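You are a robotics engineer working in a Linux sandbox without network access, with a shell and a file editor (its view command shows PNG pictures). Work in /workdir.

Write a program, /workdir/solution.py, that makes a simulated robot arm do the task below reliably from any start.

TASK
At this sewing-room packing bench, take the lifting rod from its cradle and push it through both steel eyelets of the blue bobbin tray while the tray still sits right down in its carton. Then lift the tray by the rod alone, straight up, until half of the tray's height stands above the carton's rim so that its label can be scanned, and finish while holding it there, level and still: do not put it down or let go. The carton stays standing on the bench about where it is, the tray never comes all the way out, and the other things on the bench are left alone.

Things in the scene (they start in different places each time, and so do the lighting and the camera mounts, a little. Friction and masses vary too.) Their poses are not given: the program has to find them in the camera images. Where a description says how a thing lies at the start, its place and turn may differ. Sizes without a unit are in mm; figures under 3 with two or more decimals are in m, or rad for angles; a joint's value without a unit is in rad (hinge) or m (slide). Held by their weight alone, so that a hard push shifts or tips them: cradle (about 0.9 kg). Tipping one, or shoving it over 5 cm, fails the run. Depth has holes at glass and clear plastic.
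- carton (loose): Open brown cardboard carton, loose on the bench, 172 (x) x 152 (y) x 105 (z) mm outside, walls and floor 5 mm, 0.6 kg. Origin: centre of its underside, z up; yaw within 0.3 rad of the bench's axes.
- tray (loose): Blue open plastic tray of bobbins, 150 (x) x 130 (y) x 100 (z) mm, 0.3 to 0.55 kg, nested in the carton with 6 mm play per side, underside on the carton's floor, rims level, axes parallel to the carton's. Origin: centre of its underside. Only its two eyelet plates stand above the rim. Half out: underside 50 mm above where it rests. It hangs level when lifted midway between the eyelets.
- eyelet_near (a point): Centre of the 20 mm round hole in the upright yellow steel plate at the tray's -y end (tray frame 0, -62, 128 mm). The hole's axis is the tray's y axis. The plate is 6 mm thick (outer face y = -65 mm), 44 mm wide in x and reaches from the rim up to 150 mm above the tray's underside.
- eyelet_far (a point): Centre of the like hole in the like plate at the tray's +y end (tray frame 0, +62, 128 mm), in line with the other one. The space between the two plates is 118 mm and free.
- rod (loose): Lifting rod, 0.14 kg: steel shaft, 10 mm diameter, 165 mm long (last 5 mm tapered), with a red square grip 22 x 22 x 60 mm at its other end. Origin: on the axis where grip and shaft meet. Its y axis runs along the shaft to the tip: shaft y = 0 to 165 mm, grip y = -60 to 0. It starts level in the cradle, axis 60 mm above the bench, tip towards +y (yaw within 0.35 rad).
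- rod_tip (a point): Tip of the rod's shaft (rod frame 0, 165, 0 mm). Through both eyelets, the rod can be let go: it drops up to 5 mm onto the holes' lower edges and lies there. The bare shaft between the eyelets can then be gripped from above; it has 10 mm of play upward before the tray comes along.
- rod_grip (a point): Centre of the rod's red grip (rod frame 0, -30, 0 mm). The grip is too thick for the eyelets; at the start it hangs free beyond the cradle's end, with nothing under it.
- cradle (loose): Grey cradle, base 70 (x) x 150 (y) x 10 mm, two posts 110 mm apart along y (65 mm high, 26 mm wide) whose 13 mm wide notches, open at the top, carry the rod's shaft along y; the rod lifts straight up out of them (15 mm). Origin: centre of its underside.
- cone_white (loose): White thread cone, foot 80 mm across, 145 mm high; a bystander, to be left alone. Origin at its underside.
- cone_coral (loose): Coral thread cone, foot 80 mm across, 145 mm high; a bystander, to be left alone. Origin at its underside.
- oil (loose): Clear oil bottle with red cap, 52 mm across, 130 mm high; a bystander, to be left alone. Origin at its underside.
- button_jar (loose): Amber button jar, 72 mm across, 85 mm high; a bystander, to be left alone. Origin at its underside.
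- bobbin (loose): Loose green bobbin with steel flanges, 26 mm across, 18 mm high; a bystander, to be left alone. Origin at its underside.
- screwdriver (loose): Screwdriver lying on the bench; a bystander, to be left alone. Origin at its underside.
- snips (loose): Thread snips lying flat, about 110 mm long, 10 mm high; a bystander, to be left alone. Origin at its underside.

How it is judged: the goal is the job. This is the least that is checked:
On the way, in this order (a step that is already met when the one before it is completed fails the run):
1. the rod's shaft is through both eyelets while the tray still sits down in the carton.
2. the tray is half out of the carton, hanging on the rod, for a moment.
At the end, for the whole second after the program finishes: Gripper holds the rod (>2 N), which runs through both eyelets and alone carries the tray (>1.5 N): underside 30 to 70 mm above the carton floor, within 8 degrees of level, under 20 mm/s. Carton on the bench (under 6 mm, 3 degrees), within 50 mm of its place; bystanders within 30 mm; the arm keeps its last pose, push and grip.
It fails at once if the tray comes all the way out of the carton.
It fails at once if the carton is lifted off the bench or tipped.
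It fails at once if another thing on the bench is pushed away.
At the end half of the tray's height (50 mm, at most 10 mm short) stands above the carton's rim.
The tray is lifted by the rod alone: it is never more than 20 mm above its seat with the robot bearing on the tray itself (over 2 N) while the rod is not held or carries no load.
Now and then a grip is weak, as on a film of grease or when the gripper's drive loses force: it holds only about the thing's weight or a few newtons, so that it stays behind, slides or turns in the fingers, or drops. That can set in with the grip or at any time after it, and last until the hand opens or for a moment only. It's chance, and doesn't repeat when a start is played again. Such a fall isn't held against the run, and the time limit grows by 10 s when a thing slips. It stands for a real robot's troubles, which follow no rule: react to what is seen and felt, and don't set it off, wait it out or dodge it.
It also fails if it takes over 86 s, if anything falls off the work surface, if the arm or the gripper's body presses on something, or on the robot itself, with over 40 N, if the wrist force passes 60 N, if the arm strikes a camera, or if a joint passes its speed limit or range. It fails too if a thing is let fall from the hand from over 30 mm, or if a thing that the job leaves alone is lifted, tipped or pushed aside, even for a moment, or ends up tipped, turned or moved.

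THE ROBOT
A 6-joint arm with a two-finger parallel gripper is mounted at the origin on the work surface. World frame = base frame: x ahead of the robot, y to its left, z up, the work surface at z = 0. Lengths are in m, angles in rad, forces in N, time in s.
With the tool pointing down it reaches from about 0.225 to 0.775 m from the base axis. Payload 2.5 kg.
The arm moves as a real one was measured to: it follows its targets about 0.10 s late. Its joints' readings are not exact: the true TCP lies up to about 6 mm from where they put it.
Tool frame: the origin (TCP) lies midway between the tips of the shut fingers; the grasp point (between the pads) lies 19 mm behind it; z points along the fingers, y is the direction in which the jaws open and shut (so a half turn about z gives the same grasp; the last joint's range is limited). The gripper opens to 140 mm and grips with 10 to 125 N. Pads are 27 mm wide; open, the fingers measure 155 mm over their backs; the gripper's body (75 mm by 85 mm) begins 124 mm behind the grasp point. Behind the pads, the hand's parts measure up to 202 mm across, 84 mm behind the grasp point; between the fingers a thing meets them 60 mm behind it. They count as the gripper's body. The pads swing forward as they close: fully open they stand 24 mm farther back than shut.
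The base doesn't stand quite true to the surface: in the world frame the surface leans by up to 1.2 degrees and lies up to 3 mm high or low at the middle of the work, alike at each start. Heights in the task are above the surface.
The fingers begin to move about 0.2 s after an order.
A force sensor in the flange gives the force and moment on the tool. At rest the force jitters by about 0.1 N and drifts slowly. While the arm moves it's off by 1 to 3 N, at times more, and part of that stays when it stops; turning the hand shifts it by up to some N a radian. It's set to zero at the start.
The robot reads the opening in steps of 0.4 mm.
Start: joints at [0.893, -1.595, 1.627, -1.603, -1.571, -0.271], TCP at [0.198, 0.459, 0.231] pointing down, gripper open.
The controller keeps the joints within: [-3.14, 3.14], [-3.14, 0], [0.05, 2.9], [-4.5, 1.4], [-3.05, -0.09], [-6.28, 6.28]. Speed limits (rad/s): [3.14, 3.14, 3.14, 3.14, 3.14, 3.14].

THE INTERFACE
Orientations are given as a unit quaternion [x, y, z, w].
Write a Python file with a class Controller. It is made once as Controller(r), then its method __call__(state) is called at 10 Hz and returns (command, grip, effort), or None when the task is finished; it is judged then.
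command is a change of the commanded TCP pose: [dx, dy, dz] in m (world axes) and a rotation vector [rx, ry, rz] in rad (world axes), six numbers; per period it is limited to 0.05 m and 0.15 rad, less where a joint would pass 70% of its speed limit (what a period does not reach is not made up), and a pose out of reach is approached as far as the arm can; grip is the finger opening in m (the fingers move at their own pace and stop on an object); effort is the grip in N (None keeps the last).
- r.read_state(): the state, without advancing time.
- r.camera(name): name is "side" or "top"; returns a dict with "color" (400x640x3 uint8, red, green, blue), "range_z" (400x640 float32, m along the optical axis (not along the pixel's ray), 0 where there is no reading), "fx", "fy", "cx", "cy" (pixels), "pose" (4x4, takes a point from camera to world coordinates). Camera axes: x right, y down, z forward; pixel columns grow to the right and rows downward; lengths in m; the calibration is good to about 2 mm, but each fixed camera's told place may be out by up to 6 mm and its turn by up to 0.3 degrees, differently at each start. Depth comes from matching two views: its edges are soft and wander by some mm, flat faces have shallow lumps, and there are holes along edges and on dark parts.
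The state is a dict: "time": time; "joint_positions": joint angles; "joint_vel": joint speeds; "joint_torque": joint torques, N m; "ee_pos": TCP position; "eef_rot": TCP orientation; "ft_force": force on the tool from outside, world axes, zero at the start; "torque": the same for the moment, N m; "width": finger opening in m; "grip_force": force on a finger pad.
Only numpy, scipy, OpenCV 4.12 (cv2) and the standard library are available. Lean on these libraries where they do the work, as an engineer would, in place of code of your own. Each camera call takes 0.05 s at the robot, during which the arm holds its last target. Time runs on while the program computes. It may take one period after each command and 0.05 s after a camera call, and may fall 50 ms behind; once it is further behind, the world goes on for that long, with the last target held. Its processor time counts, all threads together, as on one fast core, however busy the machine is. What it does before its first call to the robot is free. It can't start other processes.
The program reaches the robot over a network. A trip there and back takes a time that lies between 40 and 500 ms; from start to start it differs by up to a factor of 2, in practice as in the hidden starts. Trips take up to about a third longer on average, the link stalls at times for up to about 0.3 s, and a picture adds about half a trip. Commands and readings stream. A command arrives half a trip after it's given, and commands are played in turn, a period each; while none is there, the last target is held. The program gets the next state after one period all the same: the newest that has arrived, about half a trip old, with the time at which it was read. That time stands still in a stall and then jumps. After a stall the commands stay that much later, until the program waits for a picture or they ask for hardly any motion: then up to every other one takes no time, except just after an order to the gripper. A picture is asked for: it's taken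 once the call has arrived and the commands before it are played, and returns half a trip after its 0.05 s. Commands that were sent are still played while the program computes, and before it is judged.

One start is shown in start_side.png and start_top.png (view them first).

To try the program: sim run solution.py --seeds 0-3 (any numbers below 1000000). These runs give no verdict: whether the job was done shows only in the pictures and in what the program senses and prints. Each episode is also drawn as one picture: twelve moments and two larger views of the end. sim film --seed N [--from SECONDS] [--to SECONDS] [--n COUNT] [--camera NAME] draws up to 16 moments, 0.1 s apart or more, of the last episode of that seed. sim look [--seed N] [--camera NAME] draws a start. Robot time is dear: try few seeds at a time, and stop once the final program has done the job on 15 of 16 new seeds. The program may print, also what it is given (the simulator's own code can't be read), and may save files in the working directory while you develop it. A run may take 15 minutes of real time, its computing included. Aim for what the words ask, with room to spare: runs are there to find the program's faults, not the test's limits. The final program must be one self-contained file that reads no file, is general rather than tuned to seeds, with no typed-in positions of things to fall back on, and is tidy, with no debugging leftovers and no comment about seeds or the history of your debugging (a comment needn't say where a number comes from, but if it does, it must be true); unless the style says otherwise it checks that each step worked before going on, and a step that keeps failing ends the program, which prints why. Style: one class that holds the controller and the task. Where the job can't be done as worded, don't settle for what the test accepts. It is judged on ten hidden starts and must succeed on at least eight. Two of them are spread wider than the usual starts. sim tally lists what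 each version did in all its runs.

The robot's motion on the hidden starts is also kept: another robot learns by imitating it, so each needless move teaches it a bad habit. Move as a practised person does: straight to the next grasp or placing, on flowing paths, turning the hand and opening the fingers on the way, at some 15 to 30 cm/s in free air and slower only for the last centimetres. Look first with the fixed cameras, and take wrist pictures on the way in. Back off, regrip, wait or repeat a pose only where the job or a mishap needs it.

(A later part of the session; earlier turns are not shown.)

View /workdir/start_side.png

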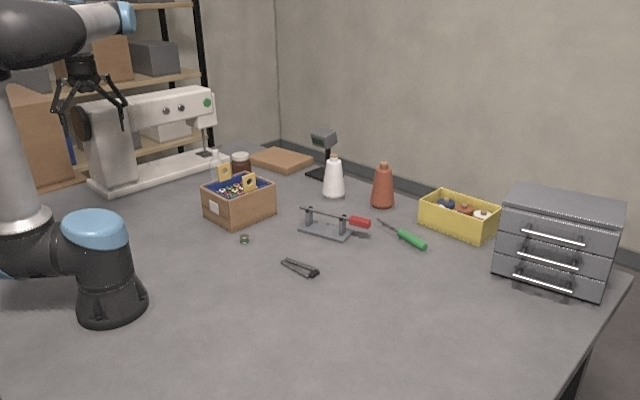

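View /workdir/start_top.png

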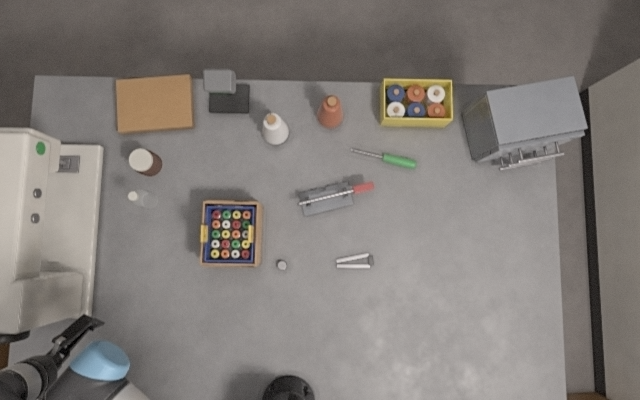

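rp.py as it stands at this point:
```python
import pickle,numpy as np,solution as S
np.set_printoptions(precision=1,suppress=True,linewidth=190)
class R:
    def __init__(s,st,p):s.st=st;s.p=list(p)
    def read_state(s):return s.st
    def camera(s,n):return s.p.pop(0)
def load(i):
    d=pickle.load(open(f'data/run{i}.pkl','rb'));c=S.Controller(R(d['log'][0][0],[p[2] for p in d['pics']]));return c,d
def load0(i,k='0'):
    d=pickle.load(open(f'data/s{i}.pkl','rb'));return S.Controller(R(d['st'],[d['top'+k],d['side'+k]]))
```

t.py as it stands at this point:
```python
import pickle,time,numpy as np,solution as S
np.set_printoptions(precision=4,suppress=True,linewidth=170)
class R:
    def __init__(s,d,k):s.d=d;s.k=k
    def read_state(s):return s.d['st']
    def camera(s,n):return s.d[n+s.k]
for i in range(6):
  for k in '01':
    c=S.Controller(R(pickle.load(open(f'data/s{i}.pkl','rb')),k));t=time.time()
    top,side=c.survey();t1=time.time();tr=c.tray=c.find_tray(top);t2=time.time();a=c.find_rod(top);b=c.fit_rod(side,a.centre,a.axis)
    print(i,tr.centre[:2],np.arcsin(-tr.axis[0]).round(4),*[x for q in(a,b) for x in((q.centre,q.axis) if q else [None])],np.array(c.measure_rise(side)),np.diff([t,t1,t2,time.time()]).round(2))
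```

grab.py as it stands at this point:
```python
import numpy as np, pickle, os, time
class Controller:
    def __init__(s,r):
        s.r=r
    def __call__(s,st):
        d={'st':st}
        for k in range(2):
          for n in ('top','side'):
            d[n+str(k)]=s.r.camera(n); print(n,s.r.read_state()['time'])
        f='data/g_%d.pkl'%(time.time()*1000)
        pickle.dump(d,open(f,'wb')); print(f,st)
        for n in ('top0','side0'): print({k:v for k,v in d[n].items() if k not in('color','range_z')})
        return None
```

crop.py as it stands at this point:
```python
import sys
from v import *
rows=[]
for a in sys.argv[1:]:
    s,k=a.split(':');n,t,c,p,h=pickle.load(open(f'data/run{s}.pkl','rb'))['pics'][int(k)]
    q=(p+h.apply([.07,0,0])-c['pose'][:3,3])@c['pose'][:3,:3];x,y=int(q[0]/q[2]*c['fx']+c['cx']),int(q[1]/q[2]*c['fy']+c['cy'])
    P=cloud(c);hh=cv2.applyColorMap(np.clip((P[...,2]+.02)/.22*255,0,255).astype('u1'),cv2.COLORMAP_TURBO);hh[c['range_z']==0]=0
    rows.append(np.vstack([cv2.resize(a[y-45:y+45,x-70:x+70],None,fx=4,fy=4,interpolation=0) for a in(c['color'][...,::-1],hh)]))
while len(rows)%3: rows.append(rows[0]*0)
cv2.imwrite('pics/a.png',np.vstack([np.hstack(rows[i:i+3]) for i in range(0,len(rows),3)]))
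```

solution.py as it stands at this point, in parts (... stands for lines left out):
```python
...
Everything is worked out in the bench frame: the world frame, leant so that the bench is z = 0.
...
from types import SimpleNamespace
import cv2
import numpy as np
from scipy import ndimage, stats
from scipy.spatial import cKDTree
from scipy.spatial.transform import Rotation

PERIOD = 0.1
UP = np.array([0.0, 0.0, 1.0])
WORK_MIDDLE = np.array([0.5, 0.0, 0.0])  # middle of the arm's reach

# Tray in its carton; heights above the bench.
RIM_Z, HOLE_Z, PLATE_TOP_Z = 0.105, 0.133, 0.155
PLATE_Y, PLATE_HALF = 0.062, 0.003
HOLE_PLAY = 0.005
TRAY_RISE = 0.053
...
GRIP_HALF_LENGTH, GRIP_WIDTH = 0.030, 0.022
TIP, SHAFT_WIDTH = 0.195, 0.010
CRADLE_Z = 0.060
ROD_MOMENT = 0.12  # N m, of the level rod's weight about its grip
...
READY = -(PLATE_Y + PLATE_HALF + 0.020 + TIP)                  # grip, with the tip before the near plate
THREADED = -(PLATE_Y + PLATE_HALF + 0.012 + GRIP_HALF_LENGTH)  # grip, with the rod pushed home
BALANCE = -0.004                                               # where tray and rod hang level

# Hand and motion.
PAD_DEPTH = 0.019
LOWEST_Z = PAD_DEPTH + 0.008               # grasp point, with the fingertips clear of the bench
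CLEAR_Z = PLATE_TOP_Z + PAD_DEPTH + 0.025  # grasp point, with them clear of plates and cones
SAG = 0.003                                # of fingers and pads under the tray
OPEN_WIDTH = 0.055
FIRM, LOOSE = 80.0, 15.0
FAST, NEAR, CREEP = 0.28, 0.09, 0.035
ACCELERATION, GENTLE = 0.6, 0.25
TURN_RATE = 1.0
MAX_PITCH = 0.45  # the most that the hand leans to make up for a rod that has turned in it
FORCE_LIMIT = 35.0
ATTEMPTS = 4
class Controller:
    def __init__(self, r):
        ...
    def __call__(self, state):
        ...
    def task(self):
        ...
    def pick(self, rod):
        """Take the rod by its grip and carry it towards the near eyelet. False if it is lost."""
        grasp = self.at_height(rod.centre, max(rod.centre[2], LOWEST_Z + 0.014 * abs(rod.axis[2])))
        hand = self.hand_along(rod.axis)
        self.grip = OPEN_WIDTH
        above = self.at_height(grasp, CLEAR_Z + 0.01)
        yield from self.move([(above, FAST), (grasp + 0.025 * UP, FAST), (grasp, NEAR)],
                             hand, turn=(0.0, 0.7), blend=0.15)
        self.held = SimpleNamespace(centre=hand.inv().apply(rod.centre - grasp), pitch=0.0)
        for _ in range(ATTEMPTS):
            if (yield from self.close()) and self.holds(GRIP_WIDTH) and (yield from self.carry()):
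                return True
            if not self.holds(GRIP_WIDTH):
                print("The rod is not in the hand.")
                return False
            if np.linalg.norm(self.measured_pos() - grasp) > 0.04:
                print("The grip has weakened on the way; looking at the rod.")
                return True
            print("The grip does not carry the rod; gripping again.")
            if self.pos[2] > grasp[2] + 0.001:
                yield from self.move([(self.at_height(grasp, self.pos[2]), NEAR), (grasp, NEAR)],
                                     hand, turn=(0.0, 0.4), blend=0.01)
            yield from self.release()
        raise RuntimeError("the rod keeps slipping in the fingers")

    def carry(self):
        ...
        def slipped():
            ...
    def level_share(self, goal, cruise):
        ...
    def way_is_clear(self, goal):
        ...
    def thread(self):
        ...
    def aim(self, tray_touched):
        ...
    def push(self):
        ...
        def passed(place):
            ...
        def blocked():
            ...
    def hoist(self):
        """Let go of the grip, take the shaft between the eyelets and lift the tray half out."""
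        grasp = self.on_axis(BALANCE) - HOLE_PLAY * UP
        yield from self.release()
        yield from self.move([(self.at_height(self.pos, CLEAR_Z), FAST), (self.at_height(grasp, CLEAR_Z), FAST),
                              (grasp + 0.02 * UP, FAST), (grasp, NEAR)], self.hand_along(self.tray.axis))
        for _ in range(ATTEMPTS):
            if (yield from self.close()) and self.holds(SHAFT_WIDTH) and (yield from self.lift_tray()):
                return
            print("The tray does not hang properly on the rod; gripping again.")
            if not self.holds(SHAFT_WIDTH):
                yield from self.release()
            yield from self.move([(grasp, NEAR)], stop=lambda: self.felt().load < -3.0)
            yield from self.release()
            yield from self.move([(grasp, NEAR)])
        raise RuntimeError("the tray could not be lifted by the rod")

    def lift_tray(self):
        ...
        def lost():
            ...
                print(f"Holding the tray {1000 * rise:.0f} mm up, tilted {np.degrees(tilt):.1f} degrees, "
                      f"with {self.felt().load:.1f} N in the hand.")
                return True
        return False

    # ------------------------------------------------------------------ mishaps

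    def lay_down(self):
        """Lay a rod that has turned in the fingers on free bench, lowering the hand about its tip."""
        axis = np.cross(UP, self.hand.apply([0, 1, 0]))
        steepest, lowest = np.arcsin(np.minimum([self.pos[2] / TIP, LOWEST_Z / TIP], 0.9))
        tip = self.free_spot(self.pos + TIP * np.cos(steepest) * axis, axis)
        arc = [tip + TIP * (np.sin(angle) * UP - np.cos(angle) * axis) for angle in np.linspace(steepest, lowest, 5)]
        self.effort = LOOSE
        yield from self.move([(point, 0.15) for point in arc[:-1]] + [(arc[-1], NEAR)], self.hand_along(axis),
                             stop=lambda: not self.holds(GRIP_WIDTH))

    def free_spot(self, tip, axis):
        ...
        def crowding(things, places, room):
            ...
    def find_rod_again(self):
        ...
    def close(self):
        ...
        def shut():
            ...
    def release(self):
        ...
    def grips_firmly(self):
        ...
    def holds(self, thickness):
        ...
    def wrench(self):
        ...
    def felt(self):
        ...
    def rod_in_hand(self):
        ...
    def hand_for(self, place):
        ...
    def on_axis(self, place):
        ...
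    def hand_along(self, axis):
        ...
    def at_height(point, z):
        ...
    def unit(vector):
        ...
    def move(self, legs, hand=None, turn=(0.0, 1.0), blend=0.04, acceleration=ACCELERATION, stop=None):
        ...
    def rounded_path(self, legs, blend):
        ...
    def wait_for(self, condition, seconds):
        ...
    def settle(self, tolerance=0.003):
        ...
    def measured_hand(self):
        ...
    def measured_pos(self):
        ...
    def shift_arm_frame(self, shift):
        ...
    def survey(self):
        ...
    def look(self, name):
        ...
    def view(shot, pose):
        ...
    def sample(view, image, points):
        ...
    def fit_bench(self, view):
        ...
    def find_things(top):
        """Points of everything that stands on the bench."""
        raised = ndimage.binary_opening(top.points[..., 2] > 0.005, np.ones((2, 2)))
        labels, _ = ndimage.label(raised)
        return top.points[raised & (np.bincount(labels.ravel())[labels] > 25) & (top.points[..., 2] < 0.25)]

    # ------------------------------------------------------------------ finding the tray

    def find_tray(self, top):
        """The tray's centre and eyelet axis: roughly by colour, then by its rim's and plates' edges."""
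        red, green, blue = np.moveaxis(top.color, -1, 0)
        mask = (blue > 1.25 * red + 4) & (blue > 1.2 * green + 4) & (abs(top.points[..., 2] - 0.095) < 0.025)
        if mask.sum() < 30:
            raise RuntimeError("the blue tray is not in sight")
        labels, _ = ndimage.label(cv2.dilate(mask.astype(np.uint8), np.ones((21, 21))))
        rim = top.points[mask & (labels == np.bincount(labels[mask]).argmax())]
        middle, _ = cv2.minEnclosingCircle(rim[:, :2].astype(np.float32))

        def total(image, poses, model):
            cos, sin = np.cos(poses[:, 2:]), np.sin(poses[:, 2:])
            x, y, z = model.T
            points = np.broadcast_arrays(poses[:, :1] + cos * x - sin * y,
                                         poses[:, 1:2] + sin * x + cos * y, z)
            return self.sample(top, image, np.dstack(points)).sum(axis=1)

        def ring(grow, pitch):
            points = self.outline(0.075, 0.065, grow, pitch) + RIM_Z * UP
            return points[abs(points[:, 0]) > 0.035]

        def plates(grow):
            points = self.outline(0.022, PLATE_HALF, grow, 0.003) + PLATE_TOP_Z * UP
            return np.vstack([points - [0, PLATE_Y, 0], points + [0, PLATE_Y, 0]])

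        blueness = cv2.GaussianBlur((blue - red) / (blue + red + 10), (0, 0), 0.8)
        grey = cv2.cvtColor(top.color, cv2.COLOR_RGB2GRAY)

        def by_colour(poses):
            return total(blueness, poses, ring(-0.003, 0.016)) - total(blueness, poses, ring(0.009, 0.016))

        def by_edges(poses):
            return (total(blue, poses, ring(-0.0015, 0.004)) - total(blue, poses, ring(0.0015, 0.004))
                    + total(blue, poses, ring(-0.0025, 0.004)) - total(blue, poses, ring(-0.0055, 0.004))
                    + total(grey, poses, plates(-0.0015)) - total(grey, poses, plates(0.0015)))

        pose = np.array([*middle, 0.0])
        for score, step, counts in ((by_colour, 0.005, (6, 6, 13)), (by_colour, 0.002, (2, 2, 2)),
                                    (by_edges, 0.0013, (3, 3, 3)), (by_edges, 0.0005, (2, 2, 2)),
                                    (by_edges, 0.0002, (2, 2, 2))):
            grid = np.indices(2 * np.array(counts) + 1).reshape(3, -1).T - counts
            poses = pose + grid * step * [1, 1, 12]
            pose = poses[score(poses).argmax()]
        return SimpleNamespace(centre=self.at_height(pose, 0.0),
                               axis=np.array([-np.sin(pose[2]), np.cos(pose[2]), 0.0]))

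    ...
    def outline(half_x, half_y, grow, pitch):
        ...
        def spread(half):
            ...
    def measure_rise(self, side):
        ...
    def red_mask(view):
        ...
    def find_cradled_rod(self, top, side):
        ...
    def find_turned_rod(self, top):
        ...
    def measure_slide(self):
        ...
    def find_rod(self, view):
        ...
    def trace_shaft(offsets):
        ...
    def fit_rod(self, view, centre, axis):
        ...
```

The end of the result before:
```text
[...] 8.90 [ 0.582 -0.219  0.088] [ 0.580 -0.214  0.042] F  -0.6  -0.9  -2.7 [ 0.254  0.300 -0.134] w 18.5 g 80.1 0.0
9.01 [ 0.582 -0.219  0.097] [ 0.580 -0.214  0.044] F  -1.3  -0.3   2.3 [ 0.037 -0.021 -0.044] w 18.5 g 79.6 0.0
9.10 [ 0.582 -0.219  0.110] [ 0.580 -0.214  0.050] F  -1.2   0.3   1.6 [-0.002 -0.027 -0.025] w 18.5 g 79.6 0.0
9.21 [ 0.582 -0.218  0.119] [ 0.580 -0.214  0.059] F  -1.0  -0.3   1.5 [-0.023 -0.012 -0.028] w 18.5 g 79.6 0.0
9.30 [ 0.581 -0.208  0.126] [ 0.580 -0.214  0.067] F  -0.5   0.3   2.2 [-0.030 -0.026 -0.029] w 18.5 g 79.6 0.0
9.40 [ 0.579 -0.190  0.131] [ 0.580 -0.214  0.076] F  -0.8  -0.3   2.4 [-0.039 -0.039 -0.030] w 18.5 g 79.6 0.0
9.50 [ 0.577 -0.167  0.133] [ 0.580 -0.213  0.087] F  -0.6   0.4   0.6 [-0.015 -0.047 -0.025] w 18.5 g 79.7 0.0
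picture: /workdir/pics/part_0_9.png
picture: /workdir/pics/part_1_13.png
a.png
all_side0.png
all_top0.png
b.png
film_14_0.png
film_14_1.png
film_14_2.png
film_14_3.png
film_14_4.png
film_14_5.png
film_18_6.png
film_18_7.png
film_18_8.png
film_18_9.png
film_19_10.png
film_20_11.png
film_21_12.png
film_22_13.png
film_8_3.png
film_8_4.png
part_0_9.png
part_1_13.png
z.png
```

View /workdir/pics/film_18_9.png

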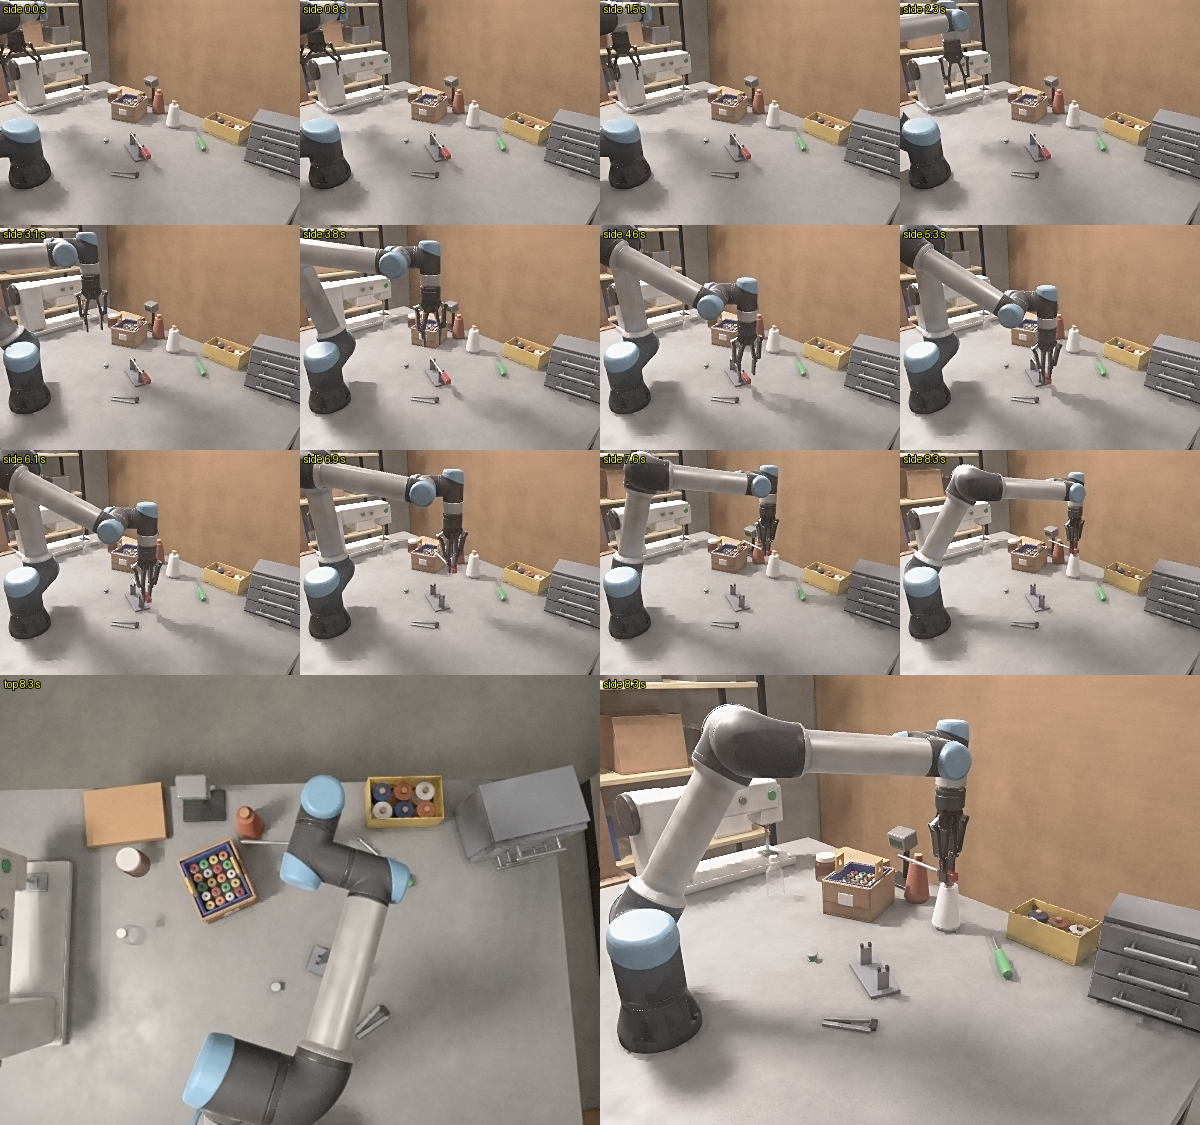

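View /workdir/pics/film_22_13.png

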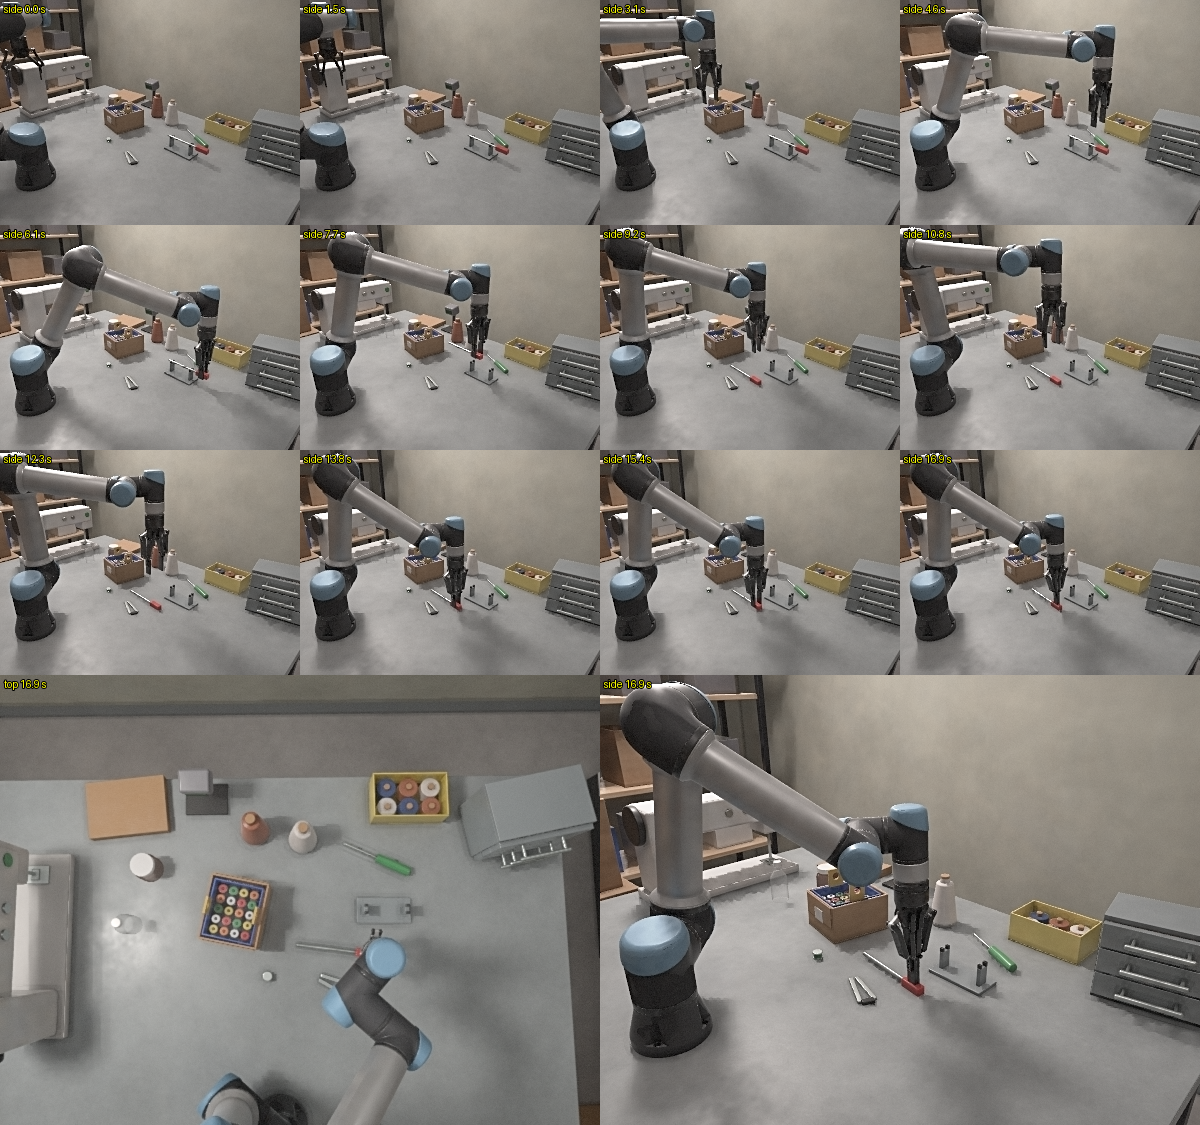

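```bash
cd /workdir; cat > grab.py <<'E'
import pickle
class Controller:
    def __init__(s,r): s.r=r
    def __call__(s,st):
        d={'st':st,'top0':s.r.camera('top'),'side0':s.r.camera('side')}
        f='data/g_%d.pkl'%(abs(d['top0']['pose'][0,3])*1e7%1e5);pickle.dump(d,open(f,'wb'));print('LOG',f)
E
sim run grab.py --seeds 9-26 | awk '/^seed/{s=$2;sub(":","",s)} /LOG/{print "mv "$2" data/s"s".pkl"}' | sh
cat > t4.py <<'E'
from rp import *
import cv2
ims=[]
for i in range(9,27):
    c=load0(i);top,side=c.survey();t=c.find_tray(top);r=c.find_rod(top)
    red,green,blue=np.moveaxis(top.color,-1,0)
    m=(blue > 1.25 * red + 4) & (blue > 1.2 * green + 4) & (abs(top.points[..., 2] - 0.095) < 0.025)
    im=top.shot['color'][...,::-1].copy();im[m]=(255,255,0)
    def px(p):
        q=(p-top.eye)@top.axes;return int(round(q[0]/q[2]*440.13+319.45)),int(round(q[1]/q[2]*440.13+191.99))
    l=np.cross(t.axis,S.UP)
    cv2.polylines(im,[np.array([px(t.centre+.105*S.UP+a*.075*l+b*.065*t.axis) for a,b in((1,1),(1,-1),(-1,-1),(-1,1))])],1,(0,0,255))
    if r:cv2.line(im,px(r.centre),px(r.centre+.195*r.axis),(0,255,0))
    q=r and c.fit_rod(side,r.centre,r.axis)
    print(i,m.sum(),t.centre*1e3,t.axis[0].round(2),r and r.centre*1e3,q and (q.centre-r.centre)*1e3, r and (c.red_mask(top)&(np.linalg.norm(top.points-r.centre,axis=2)<.04)).sum())
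    ims.append(im[80:310,130:460])
cv2.imwrite('pics/a.png',np.vstack([np.hstack(ims[i:i+6]) for i in(0,6,12)]))
E
python3 t4.py
```

View /workdir/pics/a.png

```text
9 228 [740.8 170.1   0. ] 0.06 [ 381.9 -257.6   62. ] [-6.5  1.2 -1.7] 173
10 266 [747.6  63.6   0. ] 0.48 [ 522.5 -290.9   60.1] [-0.7  6.1  0.3] 157
11 497 [420.  216.2   0. ] 0.01 [ 507.7 -355.5   60.4] [ 4.  -2.1  0.1] 152
12 427 [481.4 281.5   0. ] -0.28 [ 582.1 -219.4   60.9] [-4.   9.1 -1.3] 155
13 104 [558.8 115.    0. ] 0.22 [ 564.5 -401.5   61.4] [-0.4 -1.2 -2.5] 164
14 378 [478.9  55.3   0. ] 0.12 [ 600.4 -346.9   62. ] [-4.  -2.  -2.1] 170
15 257 [593.9 123.4   0. ] 0.13 [ 553.8 -173.5   61.4] [-8.2 -3.5 -2.5] 125
16 411 [576.1 181.3   0. ] -0.2 [ 533.  -334.6   61.1] [-0.9  0.4 -0.4] 156
17 192 [744.1  30.5   0. ] 0.56 [ 542.  -465.9   61. ] [-1.4 -1.7 -1.1] 168
18 408 [524.4 118.6   0. ] 0.44 [ 680.7 -225.    59.1] [-6.2 -0.4  1.3] 159
19 190 [549.8 178.6   0. ] 0.24 [ 418.9 -381.4   61.4] [-9.4 -7.7 -0.3] 124
20 373 [440.5  58.7   0. ] 0.15 [ 551.5 -435.4   60.6] [-3.4  5.6 -0. ] 142
Traceback (most recent call last):
  File "/workdir/t4.py", line 5, in <module>
    c=load0(i);top,side=c.survey();t=c.find_tray(top);r=c.find_rod(top)
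                                     ~~~~~~~~~~~^^^^^
  File "/workdir/solution.py", line 522, in find_tray
    raise RuntimeError("the blue tray is not in sight")
RuntimeError: the blue tray is not in sight
```

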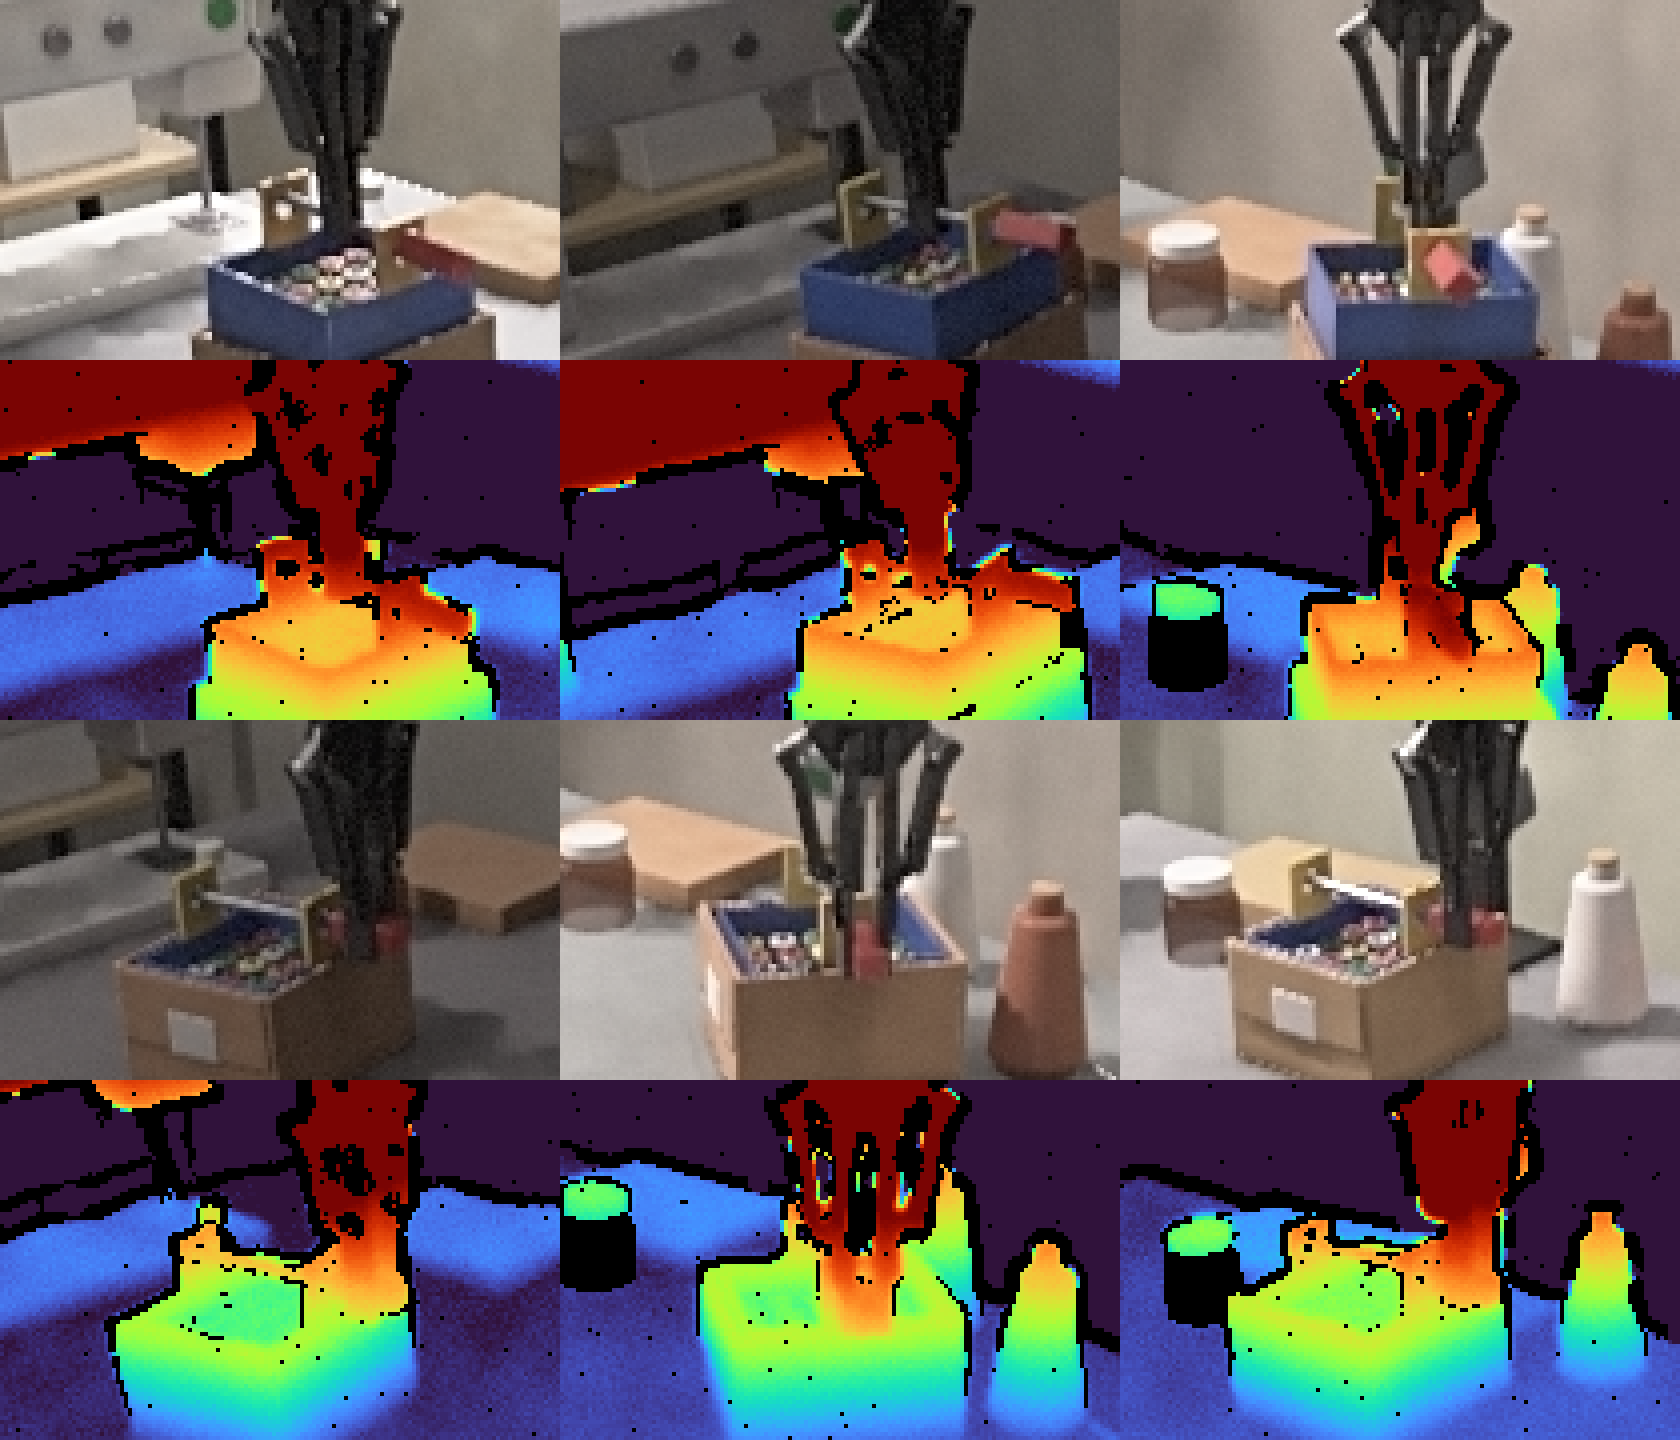

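```bash
cd /workdir; cat > edlib.py <<'E'
s=open('solution.py').read()
def between(a,b,new):
    global s
    i=s.index(a);j=s.index(b,i) if b else len(s);s=s[:i]+new+s[j:]
def rep(a,b):
    global s
    assert s.count(a)==1,a
    s=s.replace(a,b)
def save(): open('solution.py','w').write(s)
E
python3 - <<'E'
from edlib import *
between('''    def find_tray''','''        def total(''','''    def find_tray(self, top):
        """The tray's centre and eyelet axis: roughly by height and colour, then by its edges."""
        heights = np.nan_to_num(top.points[..., 2])
        heights = np.where(top.shot["range_z"] > 0, heights, cv2.medianBlur(heights.astype(np.float32), 5))
        plan = 0.005 * np.moveaxis(np.mgrid[30:190, -120:120, :1], 0, -1)[:, :, 0] + RIM_Z * UP
        boxy = (abs(self.sample(top, heights, plan) - 0.09) < 0.03).astype(float)
        fit = ndimage.uniform_filter(boxy, 29) - 0.5 * ndimage.uniform_filter(boxy, 51)
        middle = plan.reshape(-1, 3)[np.argmax(fit * (np.linalg.norm(plan, axis=2) < REACH)), :2]

''')
between('''        blueness = cv2''','''        def by_edges''','''        red, _, blue = cv2.split(top.color)
        blueness = cv2.GaussianBlur((blue - red) / (blue + red + 10), (0, 0), 0.8)
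        at_rim = cv2.GaussianBlur(np.clip((heights - RIM_Z) / 0.03 + 1, 0, 1), (0, 0), 0.8)
        grey = cv2.cvtColor(top.color, cv2.COLOR_RGB2GRAY)

        def by_rims(poses):
            return (total(at_rim + 2 * blueness, poses, ring(-0.003, 0.016))
                    + total(at_rim - 2 * blueness, poses, ring(0.008, 0.016)))

''')
rep("((by_colour, 0.005, (6, 6, 13)), (by_colour, 0.002, (2, 2, 2)),","((by_rims, 0.005, (7, 7, 13)), (by_rims, 0.002, (2, 2, 2)),")
rep('''            pose = poses[score(poses).argmax()]
''','''            pose = poses[score(poses).argmax()]
        if total(heights, pose[None], plates(-0.002))[0] / len(plates(-0.002)) < HOLE_Z:
            raise RuntimeError("the tray's eyelets are not in sight")
''')
rep("WORK_MIDDLE =","REACH = 0.78\nWORK_MIDDLE =")
rep('''            if self.pos[2] > grasp[2] + 0.001:
                yield from self.move([(self.at_height(grasp, self.pos[2]), NEAR), (grasp, NEAR)],
                                     hand, turn=(0.0, 0.4), blend=0.01)
            yield from self.release()
''','''            yield from self.put_back(grasp, hand)
''')
between('''            if not self.holds(SHAFT_WIDTH):
                yield from self.release()''','''        raise RuntimeError("the tray could not''','''            if not self.holds(SHAFT_WIDTH):
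                yield from self.release()
            yield from self.put_back(grasp, hand)
''')
rep('''(grasp, NEAR)], self.hand_along(self.tray.axis))''','''(grasp, NEAR)], hand)''')
rep('''        grasp = self.on_axis(BALANCE) - HOLE_PLAY * UP
''','''        grasp, hand = self.on_axis(BALANCE) - HOLE_PLAY * UP, self.hand_along(self.tray.axis)
''')
rep('''    def lay_down(self):''','''    def put_back(self, grasp, hand):
        """Return to a failed grasp. The rod may have sunk in the fingers, so they slacken and open early."""
        self.effort = LOOSE
        above = grasp + 0.012 * UP
        if self.pos[2] > above[2] and not self.grip:
            yield from self.move([(self.at_height(grasp, self.pos[2]), NEAR), (above, NEAR)], hand,
                                 turn=(0.0, 0.4), blend=0.01, acceleration=GENTLE)
        yield from self.release()
        yield from self.move([(grasp, NEAR)], hand)

    def lay_down(self):''')
rep("80.0, 15.0","80.0, 10.0")
save()
E
python3 t4.py; python3 t.py | cut -c1-30
```

View /workdir/pics/a.png

```text
Traceback (most recent call last):
  File "/workdir/t4.py", line 5, in <module>
    c=load0(i);top,side=c.survey();t=c.find_tray(top);r=c.find_rod(top)
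                                     ~~~~~~~~~~~^^^^^
  File "/workdir/solution.py", line 569, in find_tray
    raise RuntimeError("the tray's eyelets are not in sight")
RuntimeError: the tray's eyelets are not in sight
Traceback (most recent call last):
  File "/workdir/t.py", line 10, in <module>
    top,side=c.survey();t1=time.time();tr=c.tray=c.find_tray(top);t2=time.time();a=c.find_rod(top);b=c.fit_rod(side,a.centre,a.axis)
                                                 ~~~~~~~~~~~^^^^^
  File "/workdir/solution.py", line 569, in find_tray
    raise RuntimeError("the tray's eyelets are not in sight")
RuntimeError: the tray's eyelets are not in sight
```

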